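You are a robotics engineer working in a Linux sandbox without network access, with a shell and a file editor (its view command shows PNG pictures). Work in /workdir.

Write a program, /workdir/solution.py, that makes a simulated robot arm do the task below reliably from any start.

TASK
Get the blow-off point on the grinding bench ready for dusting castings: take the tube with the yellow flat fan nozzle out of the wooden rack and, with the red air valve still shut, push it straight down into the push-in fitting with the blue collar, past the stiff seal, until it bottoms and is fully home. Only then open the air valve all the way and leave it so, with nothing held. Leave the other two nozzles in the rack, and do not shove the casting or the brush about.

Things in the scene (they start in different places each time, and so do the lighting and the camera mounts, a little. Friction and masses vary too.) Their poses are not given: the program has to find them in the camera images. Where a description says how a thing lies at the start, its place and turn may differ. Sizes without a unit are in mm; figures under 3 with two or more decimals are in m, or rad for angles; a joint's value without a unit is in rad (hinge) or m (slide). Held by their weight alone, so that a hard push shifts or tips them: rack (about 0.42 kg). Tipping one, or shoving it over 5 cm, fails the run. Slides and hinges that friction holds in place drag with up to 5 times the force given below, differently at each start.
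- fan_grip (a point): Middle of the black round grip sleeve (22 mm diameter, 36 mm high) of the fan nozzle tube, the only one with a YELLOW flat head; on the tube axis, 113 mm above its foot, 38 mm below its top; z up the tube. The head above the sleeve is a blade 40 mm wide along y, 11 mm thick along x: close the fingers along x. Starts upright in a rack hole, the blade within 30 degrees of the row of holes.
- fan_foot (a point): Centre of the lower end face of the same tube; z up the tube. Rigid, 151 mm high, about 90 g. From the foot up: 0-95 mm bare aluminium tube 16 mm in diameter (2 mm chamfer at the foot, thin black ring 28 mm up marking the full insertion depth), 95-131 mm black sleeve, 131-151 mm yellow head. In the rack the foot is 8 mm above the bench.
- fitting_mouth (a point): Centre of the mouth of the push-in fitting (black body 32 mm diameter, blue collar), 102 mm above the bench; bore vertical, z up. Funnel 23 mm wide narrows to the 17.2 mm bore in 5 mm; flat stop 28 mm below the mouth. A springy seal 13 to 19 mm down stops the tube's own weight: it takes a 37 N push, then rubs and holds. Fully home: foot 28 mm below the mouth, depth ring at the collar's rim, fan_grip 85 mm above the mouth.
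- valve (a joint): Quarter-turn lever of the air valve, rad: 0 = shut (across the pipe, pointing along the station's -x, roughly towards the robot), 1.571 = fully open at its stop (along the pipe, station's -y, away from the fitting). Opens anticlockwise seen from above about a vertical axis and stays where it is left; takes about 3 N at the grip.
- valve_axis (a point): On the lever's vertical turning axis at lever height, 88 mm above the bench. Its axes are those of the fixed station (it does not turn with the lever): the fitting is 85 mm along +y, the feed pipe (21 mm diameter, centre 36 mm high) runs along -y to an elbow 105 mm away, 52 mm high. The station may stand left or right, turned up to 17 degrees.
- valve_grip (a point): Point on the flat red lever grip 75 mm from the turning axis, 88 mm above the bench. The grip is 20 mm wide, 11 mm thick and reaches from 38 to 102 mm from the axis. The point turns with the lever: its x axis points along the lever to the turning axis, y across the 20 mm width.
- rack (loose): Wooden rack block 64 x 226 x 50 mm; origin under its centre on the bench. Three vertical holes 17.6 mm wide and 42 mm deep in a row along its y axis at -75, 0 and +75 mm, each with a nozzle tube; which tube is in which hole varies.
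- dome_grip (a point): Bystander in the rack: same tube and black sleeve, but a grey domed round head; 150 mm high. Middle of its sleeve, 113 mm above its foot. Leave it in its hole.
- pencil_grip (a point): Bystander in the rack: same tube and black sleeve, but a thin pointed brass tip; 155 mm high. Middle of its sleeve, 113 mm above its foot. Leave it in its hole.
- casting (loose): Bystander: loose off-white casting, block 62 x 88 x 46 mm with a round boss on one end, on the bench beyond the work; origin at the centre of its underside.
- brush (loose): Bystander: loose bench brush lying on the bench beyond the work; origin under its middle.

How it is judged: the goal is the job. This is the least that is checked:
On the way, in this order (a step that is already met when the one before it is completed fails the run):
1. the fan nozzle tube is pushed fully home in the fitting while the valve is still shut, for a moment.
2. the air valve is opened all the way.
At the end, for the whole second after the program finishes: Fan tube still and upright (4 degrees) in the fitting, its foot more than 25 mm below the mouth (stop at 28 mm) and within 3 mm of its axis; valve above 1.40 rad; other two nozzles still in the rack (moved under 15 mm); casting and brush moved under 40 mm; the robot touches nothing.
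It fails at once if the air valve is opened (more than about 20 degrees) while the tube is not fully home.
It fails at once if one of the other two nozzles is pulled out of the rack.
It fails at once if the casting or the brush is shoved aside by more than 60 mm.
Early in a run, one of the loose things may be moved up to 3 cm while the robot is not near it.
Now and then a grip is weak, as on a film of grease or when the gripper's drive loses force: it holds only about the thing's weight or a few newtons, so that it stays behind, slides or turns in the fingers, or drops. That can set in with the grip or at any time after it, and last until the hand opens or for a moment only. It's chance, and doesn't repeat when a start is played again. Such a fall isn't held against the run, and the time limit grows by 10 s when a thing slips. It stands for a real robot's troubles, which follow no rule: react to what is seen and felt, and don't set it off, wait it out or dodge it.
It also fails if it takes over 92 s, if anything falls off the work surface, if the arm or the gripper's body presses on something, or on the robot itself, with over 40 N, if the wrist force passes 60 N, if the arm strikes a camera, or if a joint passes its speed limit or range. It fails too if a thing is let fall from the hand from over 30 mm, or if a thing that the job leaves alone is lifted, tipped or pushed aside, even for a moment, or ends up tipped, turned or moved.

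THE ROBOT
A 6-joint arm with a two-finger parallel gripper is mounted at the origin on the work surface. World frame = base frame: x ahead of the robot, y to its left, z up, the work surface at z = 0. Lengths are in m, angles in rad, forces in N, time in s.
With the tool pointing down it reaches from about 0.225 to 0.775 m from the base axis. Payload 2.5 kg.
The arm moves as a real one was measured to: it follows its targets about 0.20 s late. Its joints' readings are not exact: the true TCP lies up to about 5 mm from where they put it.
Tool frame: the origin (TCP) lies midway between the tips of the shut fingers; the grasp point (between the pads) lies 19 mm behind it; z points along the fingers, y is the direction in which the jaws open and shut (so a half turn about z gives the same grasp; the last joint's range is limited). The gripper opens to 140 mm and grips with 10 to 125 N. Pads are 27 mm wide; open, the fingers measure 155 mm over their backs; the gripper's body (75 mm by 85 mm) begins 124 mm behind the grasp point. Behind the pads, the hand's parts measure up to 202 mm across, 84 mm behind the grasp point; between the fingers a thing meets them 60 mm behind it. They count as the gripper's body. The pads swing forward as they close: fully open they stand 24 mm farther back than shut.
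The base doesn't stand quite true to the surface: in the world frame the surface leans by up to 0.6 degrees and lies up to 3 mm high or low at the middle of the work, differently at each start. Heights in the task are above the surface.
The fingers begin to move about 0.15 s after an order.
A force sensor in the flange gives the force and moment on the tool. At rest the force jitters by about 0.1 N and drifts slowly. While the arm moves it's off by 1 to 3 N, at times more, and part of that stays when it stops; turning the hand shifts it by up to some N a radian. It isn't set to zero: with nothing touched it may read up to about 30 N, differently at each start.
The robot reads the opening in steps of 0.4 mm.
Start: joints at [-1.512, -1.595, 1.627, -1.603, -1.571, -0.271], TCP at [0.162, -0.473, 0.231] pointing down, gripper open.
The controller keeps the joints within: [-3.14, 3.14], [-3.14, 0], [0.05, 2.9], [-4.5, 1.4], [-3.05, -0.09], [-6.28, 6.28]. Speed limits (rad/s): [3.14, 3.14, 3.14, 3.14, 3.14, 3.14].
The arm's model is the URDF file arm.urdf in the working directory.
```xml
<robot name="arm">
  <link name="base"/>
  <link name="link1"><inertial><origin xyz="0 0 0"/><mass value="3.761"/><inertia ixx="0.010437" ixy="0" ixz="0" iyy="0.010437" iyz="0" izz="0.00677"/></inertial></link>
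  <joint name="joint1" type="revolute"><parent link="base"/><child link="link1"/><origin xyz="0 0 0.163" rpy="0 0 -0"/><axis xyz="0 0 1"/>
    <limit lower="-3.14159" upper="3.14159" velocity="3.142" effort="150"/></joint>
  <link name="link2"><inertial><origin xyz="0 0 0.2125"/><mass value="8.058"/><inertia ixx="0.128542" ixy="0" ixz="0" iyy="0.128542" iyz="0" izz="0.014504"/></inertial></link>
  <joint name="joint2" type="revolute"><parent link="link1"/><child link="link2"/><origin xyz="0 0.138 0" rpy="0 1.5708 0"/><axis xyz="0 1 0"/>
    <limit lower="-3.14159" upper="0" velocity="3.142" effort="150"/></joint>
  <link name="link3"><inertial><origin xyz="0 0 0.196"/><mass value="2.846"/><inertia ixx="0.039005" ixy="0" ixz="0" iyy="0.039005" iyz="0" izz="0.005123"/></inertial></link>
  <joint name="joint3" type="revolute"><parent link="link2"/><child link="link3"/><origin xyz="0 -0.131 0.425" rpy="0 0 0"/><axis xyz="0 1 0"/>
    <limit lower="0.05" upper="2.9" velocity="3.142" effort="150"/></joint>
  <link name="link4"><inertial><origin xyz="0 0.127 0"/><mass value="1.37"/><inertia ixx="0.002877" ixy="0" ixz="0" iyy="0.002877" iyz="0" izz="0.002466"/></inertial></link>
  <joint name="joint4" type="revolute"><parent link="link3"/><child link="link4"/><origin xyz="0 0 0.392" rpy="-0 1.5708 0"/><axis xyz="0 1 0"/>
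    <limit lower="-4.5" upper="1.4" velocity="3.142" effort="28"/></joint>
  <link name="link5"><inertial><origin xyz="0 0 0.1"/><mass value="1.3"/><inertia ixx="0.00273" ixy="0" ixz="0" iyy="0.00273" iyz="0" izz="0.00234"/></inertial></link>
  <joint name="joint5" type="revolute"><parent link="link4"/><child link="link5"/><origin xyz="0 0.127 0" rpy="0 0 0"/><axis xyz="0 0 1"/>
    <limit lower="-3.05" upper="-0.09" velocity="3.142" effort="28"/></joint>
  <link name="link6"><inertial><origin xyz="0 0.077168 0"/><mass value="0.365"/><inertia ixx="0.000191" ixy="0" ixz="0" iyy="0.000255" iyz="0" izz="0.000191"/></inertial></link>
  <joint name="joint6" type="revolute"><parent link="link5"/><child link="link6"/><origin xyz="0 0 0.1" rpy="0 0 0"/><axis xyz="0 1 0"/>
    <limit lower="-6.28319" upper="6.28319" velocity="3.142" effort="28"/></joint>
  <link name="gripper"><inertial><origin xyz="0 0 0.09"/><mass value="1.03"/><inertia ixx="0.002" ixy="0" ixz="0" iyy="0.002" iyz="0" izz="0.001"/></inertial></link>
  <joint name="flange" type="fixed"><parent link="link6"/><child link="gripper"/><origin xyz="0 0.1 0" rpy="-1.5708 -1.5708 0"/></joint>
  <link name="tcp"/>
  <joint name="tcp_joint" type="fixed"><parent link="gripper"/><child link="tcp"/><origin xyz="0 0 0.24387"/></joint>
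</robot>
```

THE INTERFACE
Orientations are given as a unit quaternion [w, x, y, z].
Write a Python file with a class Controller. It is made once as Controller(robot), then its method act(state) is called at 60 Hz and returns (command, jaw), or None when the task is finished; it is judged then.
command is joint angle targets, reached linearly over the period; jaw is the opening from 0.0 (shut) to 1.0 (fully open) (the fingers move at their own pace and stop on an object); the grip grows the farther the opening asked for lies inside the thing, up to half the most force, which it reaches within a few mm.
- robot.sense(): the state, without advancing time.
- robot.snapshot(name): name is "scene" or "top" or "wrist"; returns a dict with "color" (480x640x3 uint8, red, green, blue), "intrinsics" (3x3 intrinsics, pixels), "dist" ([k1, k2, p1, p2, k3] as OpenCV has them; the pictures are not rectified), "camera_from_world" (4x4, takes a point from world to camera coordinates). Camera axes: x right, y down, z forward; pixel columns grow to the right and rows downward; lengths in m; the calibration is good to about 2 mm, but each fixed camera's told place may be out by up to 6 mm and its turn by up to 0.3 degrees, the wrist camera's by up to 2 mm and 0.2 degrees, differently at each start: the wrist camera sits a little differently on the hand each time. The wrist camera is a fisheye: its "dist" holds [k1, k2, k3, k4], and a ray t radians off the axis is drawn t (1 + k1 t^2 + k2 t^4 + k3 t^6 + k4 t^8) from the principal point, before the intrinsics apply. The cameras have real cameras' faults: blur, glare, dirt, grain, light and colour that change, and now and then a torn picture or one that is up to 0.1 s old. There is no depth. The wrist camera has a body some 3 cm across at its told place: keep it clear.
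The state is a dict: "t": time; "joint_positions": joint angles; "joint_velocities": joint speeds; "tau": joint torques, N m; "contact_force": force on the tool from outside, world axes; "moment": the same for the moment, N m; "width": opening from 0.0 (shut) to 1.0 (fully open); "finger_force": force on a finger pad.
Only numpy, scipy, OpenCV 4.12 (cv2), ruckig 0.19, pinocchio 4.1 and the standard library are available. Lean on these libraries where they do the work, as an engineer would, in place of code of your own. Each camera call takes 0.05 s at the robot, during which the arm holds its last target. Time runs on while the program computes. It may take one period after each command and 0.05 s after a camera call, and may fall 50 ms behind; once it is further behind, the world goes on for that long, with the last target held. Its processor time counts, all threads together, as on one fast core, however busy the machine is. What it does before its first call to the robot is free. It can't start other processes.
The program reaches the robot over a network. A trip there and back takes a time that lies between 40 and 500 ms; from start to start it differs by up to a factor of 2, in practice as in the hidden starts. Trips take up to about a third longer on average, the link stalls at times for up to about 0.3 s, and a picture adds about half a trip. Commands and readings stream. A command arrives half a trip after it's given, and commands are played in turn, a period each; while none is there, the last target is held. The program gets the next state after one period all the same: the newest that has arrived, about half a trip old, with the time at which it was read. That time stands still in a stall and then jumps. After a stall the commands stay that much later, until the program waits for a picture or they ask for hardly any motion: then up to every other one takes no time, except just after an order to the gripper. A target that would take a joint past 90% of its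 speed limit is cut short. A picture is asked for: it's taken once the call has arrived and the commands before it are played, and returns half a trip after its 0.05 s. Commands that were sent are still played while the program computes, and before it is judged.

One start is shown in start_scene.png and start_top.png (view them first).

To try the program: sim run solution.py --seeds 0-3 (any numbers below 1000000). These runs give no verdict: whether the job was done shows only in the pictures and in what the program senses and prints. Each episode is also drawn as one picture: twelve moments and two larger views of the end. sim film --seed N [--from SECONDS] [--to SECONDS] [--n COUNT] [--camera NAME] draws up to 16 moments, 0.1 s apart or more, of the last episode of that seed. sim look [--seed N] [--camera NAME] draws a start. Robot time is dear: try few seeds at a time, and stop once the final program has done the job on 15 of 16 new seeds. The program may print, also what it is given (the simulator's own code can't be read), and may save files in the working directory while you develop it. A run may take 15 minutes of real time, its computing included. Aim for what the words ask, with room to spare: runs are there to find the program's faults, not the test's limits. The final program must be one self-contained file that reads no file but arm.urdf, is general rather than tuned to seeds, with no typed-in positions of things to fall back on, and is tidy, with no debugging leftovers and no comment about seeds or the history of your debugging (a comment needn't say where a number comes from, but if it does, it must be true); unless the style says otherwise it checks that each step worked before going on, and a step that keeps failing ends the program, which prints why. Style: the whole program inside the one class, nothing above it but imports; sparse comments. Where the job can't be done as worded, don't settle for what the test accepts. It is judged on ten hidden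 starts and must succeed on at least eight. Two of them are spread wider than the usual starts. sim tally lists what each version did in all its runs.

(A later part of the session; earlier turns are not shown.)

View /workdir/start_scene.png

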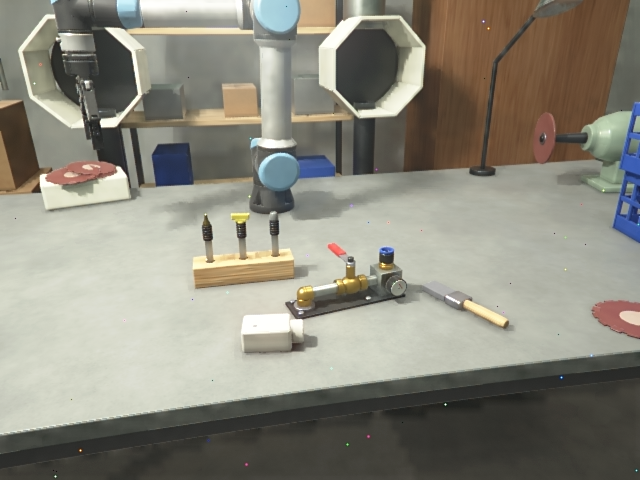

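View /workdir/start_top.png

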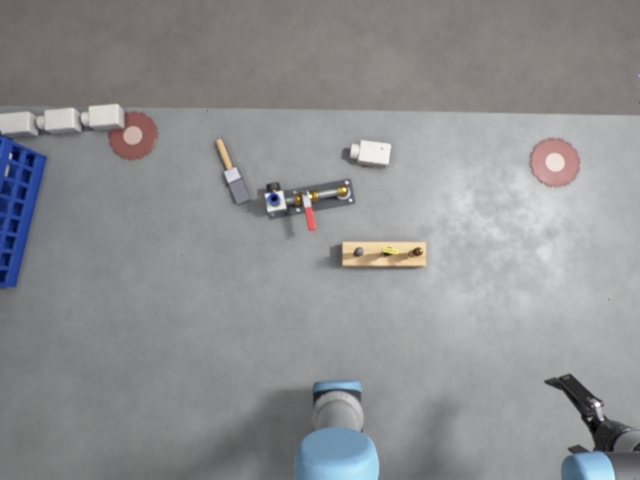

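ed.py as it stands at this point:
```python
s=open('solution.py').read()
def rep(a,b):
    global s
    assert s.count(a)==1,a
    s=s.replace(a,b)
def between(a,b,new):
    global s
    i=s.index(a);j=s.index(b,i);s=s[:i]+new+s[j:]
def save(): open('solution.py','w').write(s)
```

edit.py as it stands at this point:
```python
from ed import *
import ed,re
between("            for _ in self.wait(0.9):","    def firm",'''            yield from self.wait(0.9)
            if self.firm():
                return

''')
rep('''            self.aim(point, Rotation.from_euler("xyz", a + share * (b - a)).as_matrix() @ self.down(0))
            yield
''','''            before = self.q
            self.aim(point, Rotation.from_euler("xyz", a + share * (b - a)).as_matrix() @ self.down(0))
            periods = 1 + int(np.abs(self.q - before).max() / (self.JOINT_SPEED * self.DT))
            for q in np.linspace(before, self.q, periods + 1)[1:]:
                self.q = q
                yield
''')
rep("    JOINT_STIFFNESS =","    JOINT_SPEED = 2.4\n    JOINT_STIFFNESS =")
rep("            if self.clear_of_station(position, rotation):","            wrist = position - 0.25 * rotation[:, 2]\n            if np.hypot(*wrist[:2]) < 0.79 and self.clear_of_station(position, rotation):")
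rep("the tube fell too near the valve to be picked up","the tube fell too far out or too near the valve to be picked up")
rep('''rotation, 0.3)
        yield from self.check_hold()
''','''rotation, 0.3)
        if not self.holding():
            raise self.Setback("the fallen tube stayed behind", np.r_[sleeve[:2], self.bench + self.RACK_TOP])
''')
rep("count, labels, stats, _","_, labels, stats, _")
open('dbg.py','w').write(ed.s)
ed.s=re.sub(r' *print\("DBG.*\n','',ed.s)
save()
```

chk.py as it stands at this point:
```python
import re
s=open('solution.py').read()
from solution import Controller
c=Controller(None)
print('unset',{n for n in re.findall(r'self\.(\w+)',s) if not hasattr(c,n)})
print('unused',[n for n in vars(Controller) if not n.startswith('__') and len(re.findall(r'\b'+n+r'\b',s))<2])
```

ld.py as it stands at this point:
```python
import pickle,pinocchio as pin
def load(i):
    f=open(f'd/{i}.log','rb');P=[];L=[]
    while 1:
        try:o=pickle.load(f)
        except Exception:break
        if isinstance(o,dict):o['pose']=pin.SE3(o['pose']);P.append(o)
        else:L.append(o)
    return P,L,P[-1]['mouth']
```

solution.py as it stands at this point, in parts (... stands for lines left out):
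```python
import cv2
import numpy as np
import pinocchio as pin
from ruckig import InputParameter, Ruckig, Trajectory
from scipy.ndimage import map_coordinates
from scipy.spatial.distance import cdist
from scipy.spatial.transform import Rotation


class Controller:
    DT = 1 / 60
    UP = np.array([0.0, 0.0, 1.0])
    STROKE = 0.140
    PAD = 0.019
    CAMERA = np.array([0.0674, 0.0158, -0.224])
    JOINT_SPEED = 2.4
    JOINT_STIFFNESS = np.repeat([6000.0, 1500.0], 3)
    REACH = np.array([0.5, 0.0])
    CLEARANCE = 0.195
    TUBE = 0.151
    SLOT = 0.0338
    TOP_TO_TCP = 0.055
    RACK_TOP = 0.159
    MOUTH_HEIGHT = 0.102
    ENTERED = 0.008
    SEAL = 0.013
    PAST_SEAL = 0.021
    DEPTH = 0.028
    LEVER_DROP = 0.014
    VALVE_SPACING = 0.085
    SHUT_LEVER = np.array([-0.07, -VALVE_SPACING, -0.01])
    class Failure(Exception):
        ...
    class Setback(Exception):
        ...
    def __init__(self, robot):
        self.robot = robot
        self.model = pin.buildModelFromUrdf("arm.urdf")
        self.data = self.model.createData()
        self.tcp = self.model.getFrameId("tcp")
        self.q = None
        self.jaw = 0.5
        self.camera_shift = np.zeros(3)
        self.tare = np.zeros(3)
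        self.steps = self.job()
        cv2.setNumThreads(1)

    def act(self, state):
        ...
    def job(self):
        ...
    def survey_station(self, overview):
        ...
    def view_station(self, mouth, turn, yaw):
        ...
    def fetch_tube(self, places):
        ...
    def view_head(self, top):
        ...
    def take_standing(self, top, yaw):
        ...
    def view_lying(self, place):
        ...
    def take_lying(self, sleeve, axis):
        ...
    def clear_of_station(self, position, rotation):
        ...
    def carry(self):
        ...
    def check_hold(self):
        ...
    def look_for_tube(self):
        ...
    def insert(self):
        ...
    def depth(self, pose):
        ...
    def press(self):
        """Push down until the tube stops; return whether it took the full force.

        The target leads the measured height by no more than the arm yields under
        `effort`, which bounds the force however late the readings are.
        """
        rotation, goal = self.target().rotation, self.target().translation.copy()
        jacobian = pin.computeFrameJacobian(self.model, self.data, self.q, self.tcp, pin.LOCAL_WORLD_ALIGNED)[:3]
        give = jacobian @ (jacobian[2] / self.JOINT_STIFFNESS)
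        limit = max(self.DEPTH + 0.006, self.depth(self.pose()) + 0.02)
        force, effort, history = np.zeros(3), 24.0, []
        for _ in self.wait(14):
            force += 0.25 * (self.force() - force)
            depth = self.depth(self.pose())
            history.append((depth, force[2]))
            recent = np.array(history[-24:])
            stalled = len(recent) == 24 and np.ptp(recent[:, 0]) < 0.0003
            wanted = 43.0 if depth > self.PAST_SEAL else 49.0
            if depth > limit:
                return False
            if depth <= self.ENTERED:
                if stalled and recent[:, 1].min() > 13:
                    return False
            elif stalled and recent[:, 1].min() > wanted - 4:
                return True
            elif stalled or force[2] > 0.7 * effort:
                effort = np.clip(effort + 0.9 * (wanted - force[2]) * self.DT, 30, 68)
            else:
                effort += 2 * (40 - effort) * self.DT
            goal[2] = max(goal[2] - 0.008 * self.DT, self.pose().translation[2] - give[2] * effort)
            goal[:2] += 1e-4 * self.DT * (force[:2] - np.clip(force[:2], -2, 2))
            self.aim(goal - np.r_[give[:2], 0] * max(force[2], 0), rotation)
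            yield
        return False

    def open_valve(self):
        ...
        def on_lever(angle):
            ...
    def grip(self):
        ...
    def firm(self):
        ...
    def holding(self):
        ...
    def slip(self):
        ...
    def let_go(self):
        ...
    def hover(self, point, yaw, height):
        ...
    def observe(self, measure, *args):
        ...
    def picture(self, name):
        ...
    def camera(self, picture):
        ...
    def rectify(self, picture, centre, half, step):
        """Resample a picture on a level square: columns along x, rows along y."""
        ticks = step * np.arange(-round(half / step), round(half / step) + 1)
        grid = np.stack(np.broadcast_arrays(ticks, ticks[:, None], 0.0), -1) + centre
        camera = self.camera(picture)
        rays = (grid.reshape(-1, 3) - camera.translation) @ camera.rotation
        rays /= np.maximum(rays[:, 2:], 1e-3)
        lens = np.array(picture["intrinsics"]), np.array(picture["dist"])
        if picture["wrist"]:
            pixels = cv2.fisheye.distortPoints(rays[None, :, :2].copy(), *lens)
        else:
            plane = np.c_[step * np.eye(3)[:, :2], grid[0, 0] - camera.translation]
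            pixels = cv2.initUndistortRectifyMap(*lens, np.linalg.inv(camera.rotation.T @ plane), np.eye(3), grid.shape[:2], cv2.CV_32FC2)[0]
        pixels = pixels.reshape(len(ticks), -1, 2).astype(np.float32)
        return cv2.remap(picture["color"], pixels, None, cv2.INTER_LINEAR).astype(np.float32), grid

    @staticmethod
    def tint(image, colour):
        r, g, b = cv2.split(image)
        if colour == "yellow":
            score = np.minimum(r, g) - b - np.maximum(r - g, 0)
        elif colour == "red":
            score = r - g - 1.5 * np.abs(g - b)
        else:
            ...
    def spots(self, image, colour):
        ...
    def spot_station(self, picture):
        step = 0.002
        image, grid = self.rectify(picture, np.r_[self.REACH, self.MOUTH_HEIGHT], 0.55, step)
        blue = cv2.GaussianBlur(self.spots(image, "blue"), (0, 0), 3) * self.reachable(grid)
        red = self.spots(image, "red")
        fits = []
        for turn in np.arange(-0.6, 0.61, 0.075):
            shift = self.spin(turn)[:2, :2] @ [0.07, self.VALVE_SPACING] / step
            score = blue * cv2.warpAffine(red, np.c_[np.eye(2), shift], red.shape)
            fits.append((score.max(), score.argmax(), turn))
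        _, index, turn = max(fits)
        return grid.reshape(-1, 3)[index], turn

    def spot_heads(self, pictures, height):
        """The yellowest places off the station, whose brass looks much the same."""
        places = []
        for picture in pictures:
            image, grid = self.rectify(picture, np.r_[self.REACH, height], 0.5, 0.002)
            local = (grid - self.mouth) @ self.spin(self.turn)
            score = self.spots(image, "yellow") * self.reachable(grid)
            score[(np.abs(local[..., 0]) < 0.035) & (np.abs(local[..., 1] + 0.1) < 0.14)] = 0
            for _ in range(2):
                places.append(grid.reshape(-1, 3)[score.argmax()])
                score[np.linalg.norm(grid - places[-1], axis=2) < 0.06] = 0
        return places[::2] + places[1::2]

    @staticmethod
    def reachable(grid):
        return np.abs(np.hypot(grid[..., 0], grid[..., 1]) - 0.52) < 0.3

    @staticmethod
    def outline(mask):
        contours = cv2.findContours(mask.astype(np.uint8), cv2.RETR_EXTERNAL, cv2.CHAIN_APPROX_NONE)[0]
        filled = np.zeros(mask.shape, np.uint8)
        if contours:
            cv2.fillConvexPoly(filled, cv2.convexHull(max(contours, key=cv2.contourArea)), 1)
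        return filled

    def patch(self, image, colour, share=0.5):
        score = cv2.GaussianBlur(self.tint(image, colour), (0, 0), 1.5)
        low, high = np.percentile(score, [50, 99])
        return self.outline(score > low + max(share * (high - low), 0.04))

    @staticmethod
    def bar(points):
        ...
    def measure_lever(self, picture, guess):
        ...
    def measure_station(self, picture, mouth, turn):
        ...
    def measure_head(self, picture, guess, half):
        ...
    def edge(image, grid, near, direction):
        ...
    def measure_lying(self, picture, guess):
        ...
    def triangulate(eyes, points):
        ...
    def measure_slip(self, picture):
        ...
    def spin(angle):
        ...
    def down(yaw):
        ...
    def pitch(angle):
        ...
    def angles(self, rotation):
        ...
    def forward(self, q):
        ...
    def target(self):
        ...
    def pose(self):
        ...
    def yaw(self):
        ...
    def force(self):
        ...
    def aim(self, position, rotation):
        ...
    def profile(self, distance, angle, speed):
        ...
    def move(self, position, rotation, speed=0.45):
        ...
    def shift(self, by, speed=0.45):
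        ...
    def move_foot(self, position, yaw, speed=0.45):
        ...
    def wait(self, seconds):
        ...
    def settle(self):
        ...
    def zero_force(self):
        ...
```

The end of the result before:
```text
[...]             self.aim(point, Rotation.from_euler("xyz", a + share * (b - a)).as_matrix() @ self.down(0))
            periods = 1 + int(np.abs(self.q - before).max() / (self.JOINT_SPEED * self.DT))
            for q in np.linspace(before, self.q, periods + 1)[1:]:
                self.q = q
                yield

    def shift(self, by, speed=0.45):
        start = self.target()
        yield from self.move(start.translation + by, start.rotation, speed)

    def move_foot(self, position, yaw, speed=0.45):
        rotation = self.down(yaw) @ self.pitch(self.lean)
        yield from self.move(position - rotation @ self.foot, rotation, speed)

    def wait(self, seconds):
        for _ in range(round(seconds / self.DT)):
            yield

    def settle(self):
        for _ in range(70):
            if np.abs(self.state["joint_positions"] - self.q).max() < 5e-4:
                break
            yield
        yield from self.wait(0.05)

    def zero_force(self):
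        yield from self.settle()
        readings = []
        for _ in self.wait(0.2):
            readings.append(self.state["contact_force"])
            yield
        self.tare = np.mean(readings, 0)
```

```bash
cd /workdir; cat > edit.py <<'E'
from ed import *
between("        rays = (grid.reshape","        pixels = pixels.reshape",'''        lens = np.array(picture["intrinsics"]), np.array(picture["dist"])
        ray_from_cell = camera.rotation.T @ np.c_[step * np.eye(3)[:, :2], grid[0, 0] - camera.translation]
        model = cv2.fisheye if picture["wrist"] else cv2
        maps = model.initUndistortRectifyMap(*lens, np.linalg.inv(ray_from_cell), np.eye(3), grid.shape[:2], cv2.CV_32F)
''')
between("        pixels = pixels.reshape","    @staticmethod\n    def tint",'''        return cv2.remap(picture["color"], *maps, cv2.INTER_LINEAR).astype(np.float32), grid

''')
rep("colour, share=0.5)","colour)");rep("max(share * (high - low), 0.04)","max((high - low) / 2, 0.04)")
rep("        self.q = None\n","""        self.state = self.q = self.parking = None
        self.mouth = self.turn = self.bench = self.seated = None
        self.gripped = self.first_foot = self.foot = None
        self.lean = 0.0
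""")
rep("    REACH = np","    WORK_CENTRE = np")
import ed
ed.s=ed.s.replace("self.REACH","self.WORK_CENTRE")
rep("class Controller:\n",'class Controller:\n    """Seats the fan nozzle, then opens the air valve. Each step is a generator that yields once a period."""\n\n')
rep("which bounds the force however late the readings are","which keeps the force in check although the readings are late")
save()
E
python3 edit.py; python3 chk.py; python3 - <<'E'
from solution import *
import ld,glob
np.set_printoptions(precision=0,suppress=True,linewidth=200)
c=Controller(None)
for f in sorted(glob.glob('d/*.log')):
    P,L,m=ld.load(f[2:6]);c.mouth,c.turn=m,P[-1]['turn']
    g=[c.spot_station(p) for p in P[:2]];h=c.spot_heads(P[:2],.159)
    w=[c.measure_station(P[2],*x) for x in g]
    print(f[2:6],(g[0][0]-m)[:2]*1e3,(g[1][0]-m)[:2]*1e3,[x and (x[0]-m)*1e3 for x in w],(h[1]-h[0])[:2]*1e3,(h[3]-h[0])[:2]*1e3)
E
```

```text
unset set()
unused []
0012 [-1. 13.] [25. -9.] [array([-2., -0., -0.]), array([-2., -0., -0.])] [ 40. -14.] [-410.   60.]
16be [ 5. -2.] [15.  6.] [array([-2., -1.,  0.]), array([-2., -1.,  0.])] [44.  0.] [ 282. -374.]
40e4 [-5.  2.] [19. -2.] [array([-1.,  2., -0.]), array([-1.,  2., -0.])] [ 50. -18.] [ 224. -416.]
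524a [ 4. -1.] [-8. 11.] [array([-2.,  0.,  0.]), array([-2.,  0.,  1.])] [14. -4.] [ 74. 402.]
7262 [-1.  3.] [13. -3.] [array([-1., -0., -0.]), array([-1., -0., -0.])] [12. -2.] [112. 246.]
8074 [6. 1.] [ 2. -1.] [array([-0.,  2.,  0.]), array([-0.,  2.,  0.])] [210. 146.] [-546.  424.]
8c70 [ 4. -2.] [28. -4.] [array([-1., -0.,  1.]), array([-1., -0.,  1.])] [54. -8.] [78. 56.]
9440 [7. 3.] [-3.  3.] [array([-0.,  1., -0.]), array([-0.,  1., -1.])] [  8. -10.] [ 130. -414.]
9541 [1. 2.] [35. -0.] [array([-3.,  0.,  0.]), array([-3.,  0.,  0.])] [ 46. -12.] [ 278. -428.]
9a4c [ 9. -3.] [27.  1.] [array([-0., -1., -0.]), array([-0., -1., -0.])] [14. -2.] [ 126. -492.]
9b19 [6. 1.] [18.  5.] [array([-0., -1., -1.]), array([-0., -1., -1.])] [34.  0.] [-400. -168.]
b425 [ 5. -4.] [23. -8.] [array([-1.,  0.,  0.]), array([-1.,  0.,  0.])] [18.  2.] [-216.   86.]
bcd9 [-0. -7.] [ 2. -1.] [array([-0.,  1., -1.]), array([-0.,  1., -1.])] [18.  4.] [ 152. -372.]
be66 [6. 2.] [24. -4.] [array([-1.,  1.,  0.]), array([-1.,  1.,  0.])] [58. -6.] [-270. -304.]
bf42 [13.  6.] [ 5. -2.] [array([-0.,  1., -0.]), array([-0.,  1., -0.])] [12. -4.] [ 88. 494.]
c214 [6. 2.] [18. -2.] [array([0., 1., 0.]), array([0., 1., 0.])] [26.  6.] [152. 312.]
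df19 [ 2. -3.] [18. -1.] [array([-1., -1.,  0.]), array([-1., -1.,  0.])] [28.  8.] [114. 276.]
ed42 [8. 6.] [-2.  4.] [array([-2.,  0., -0.]), array([-2.,  0., -0.])] [148. 170.] [0. 0.]
f647 [-5. -6.] [19. -2.] [array([ 0., -1., -0.]), array([ 0., -1., -0.])] [ 34. -12.] [ 200. -558.]
f668 [ 3. -0.] [11. -2.] [array([-1.,  0.,  0.]), array([-1.,  0.,  0.])] [30.  2.] [268. 156.]
fd3a [-3. -3.] [-11.   5.] [array([-1.,  1.,  0.]), array([-1.,  1.,  0.])] [0. 2.] [ 214. -350.]
```

```bash
cd /workdir; sim run solution.py --seeds 100-107
```

```text
seed 100: ran (66.77 s, 0.06 s of it while the program computed)
  peaks (forces smoothed over 0.04 s; joint_speed as a share of its limit): {'wrist_N': 43.32, 'joint_speed': 0.66}
  printed:
    Trying again: the tube was lost
    Done: tube fully home, valve seen at 1.57 rad
seed 101: ran (48.6 s, 0.05 s of it while the program computed)
  peaks (forces smoothed over 0.04 s; joint_speed as a share of its limit): {'wrist_N': 44.21, 'joint_speed': 0.65}
  printed:
    Done: tube fully home, valve seen at 1.56 rad
seed 102: ran (55.34 s, 0.05 s of it while the program computed)
  peaks (forces smoothed over 0.04 s; joint_speed as a share of its limit): {'wrist_N': 43.06, 'joint_speed': 0.68}
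  printed:
    Gripping again: the pads press too lightly
    Gripping again: the pads press too lightly
    Done: tube fully home, valve seen at 1.62 rad
seed 103: ran (58.87 s, 0.1 s of it while the program computed)
  peaks (forces smoothed over 0.04 s; joint_speed as a share of its limit): {'wrist_N': 44.75, 'joint_speed': 0.64}
  printed:
    Trying again: the grip gave way as the tube was lifted
    Done: tube fully home, valve seen at 1.57 rad
seed 104: ran (47.58 s, 0.11 s of it while the program computed)
  peaks (forces smoothed over 0.04 s; joint_speed as a share of its limit): {'wrist_N': 43.58, 'joint_speed': 0.66}
  printed:
    Done: tube fully home, valve seen at 1.58 rad
seed 105: ran (51.18 s, 0.1 s of it while the program computed)
  peaks (forces smoothed over 0.04 s; joint_speed as a share of its limit): {'wrist_N': 43.14, 'joint_speed': 0.69}
  printed:
    Done: tube fully home, valve seen at 1.56 rad
seed 106: ran (40.09 s, 0.1 s of it while the program computed)
  peaks (forces smoothed over 0.04 s; joint_speed as a share of its limit): {'wrist_N': 40.99, 'joint_speed': 0.62}
  printed:
    Trying again: the tube did not take the full push
    Stopped: the fan nozzle was not found
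seed 107: ran (48.5 s)
  peaks (forces smoothed over 0.04 s; joint_speed as a share of its limit): {'wrist_N': 43.46, 'joint_speed': 0.66}
  printed:
    Done: tube fully home, valve seen at 1.58 rad
seed 100 drawn, picture: /workdir/pics/film_41_100.png
seed 101 drawn, picture: /workdir/pics/film_41_101.png
seed 102 drawn, picture: /workdir/pics/film_41_102.png
seed 103 drawn, picture: /workdir/pics/film_41_103.png
seed 104 drawn, picture: /workdir/pics/film_41_104.png
seed 105 drawn, picture: /workdir/pics/film_41_105.png
seed 106 drawn, picture: /workdir/pics/film_41_106.png
seed 107 drawn, picture: /workdir/pics/film_41_107.png
8 run
```

View /workdir/pics/film_41_106.png

View /workdir/pics/film_41_100.png

```bash
cd /workdir; sim film --seed 106 --from 22 --to 38 --n 16 --camera wrist
```

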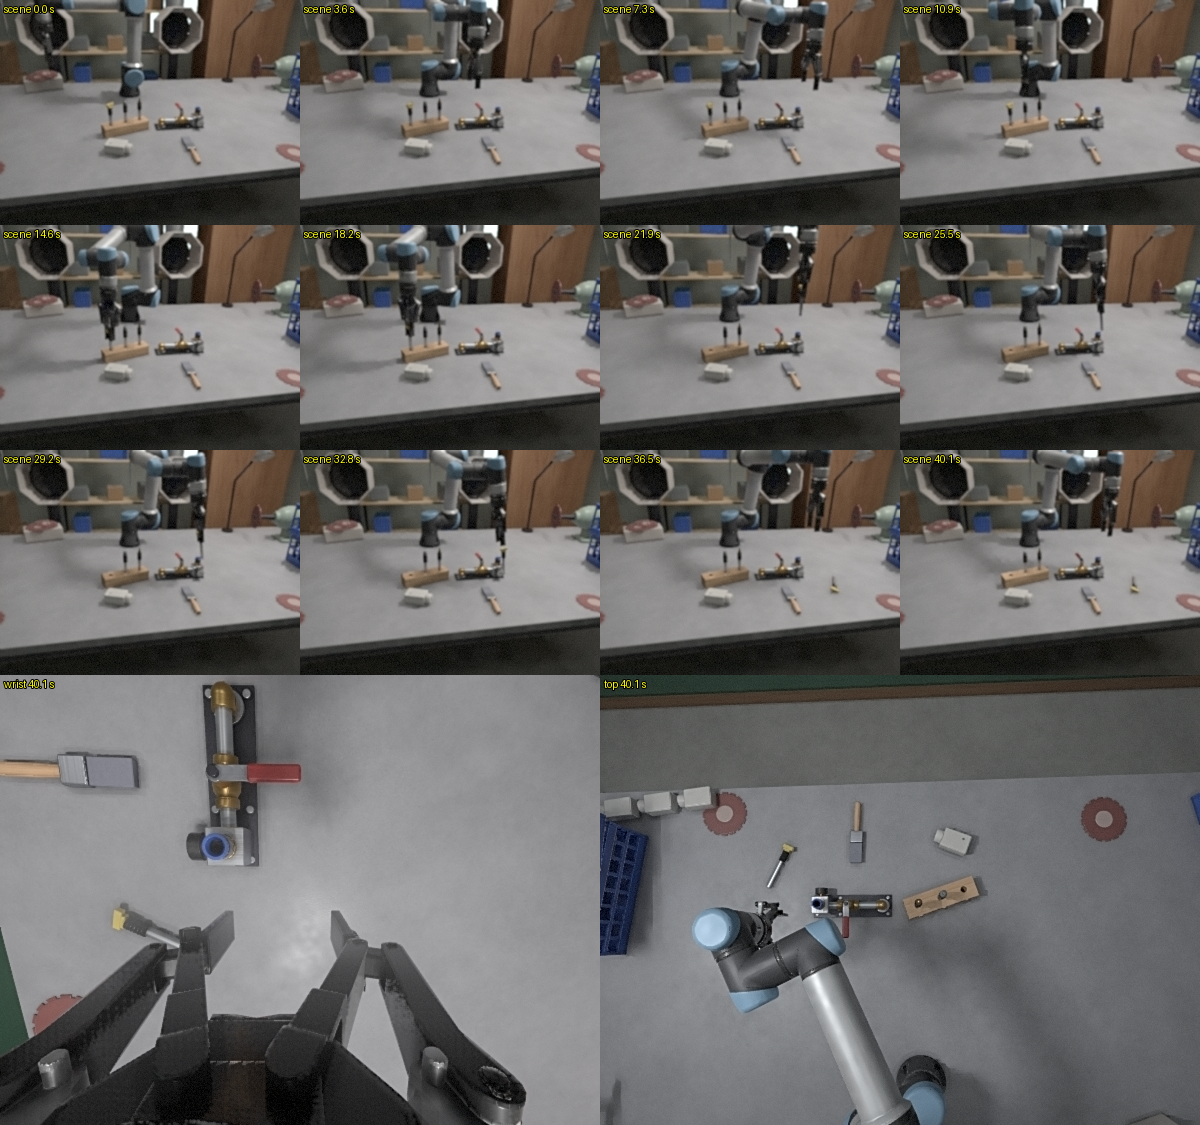

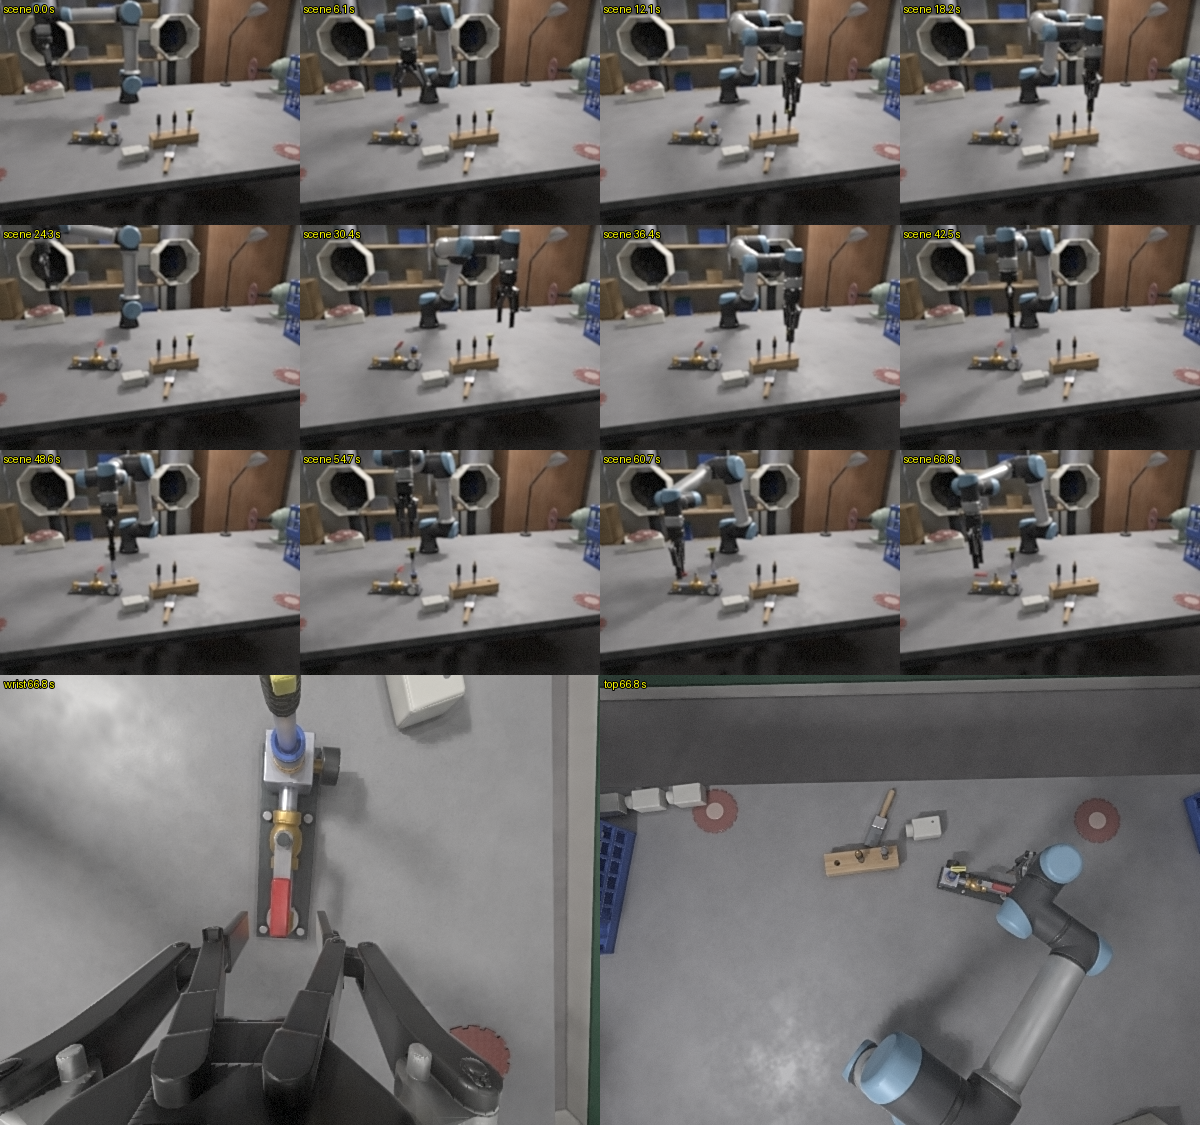

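```text
picture: /workdir/pics/part_1_106.png
```

View /workdir/pics/part_1_106.png

```bash
cd /workdir; sim film --seed 106 --from 28 --to 34 --n 16 --camera wrist
```

View /workdir/pics/part_2_106.png

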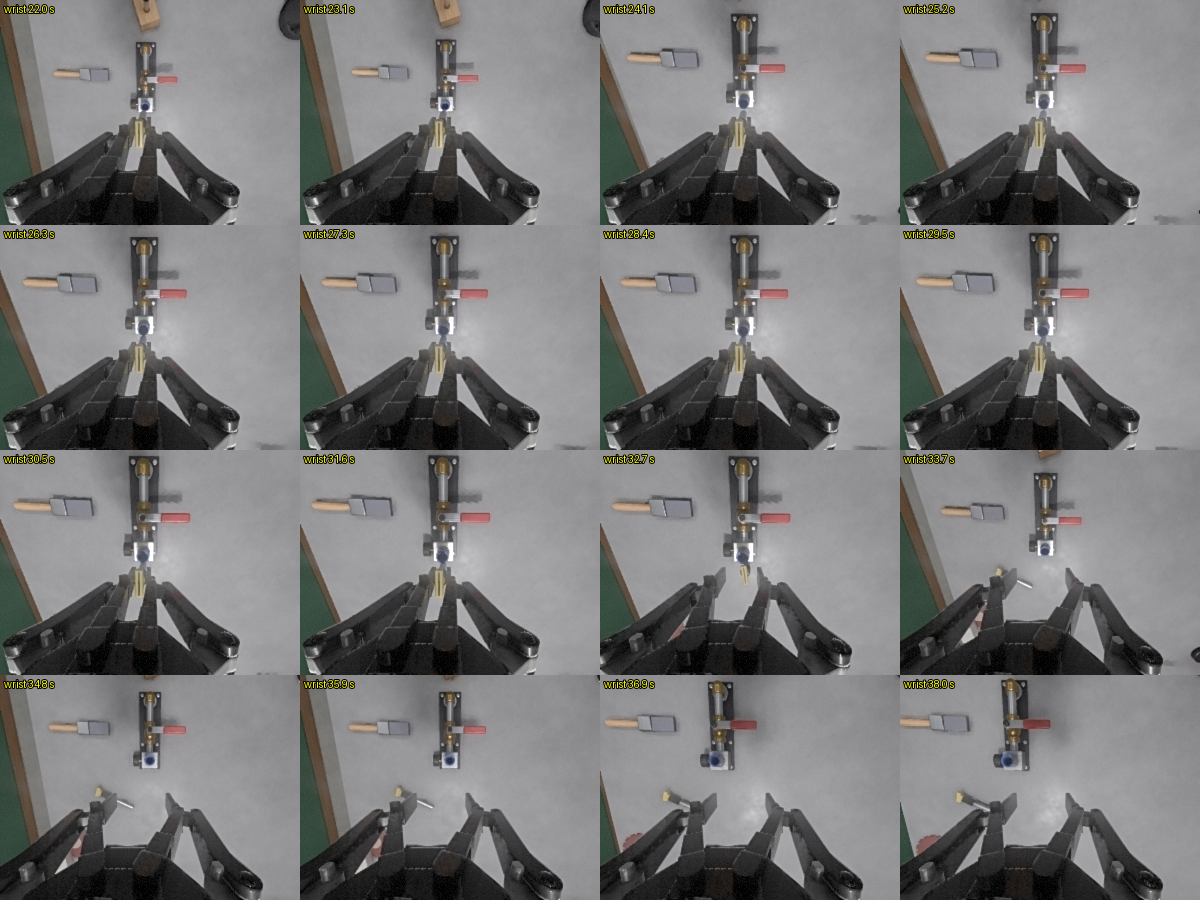

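```text
picture: /workdir/pics/part_2_106.png
```

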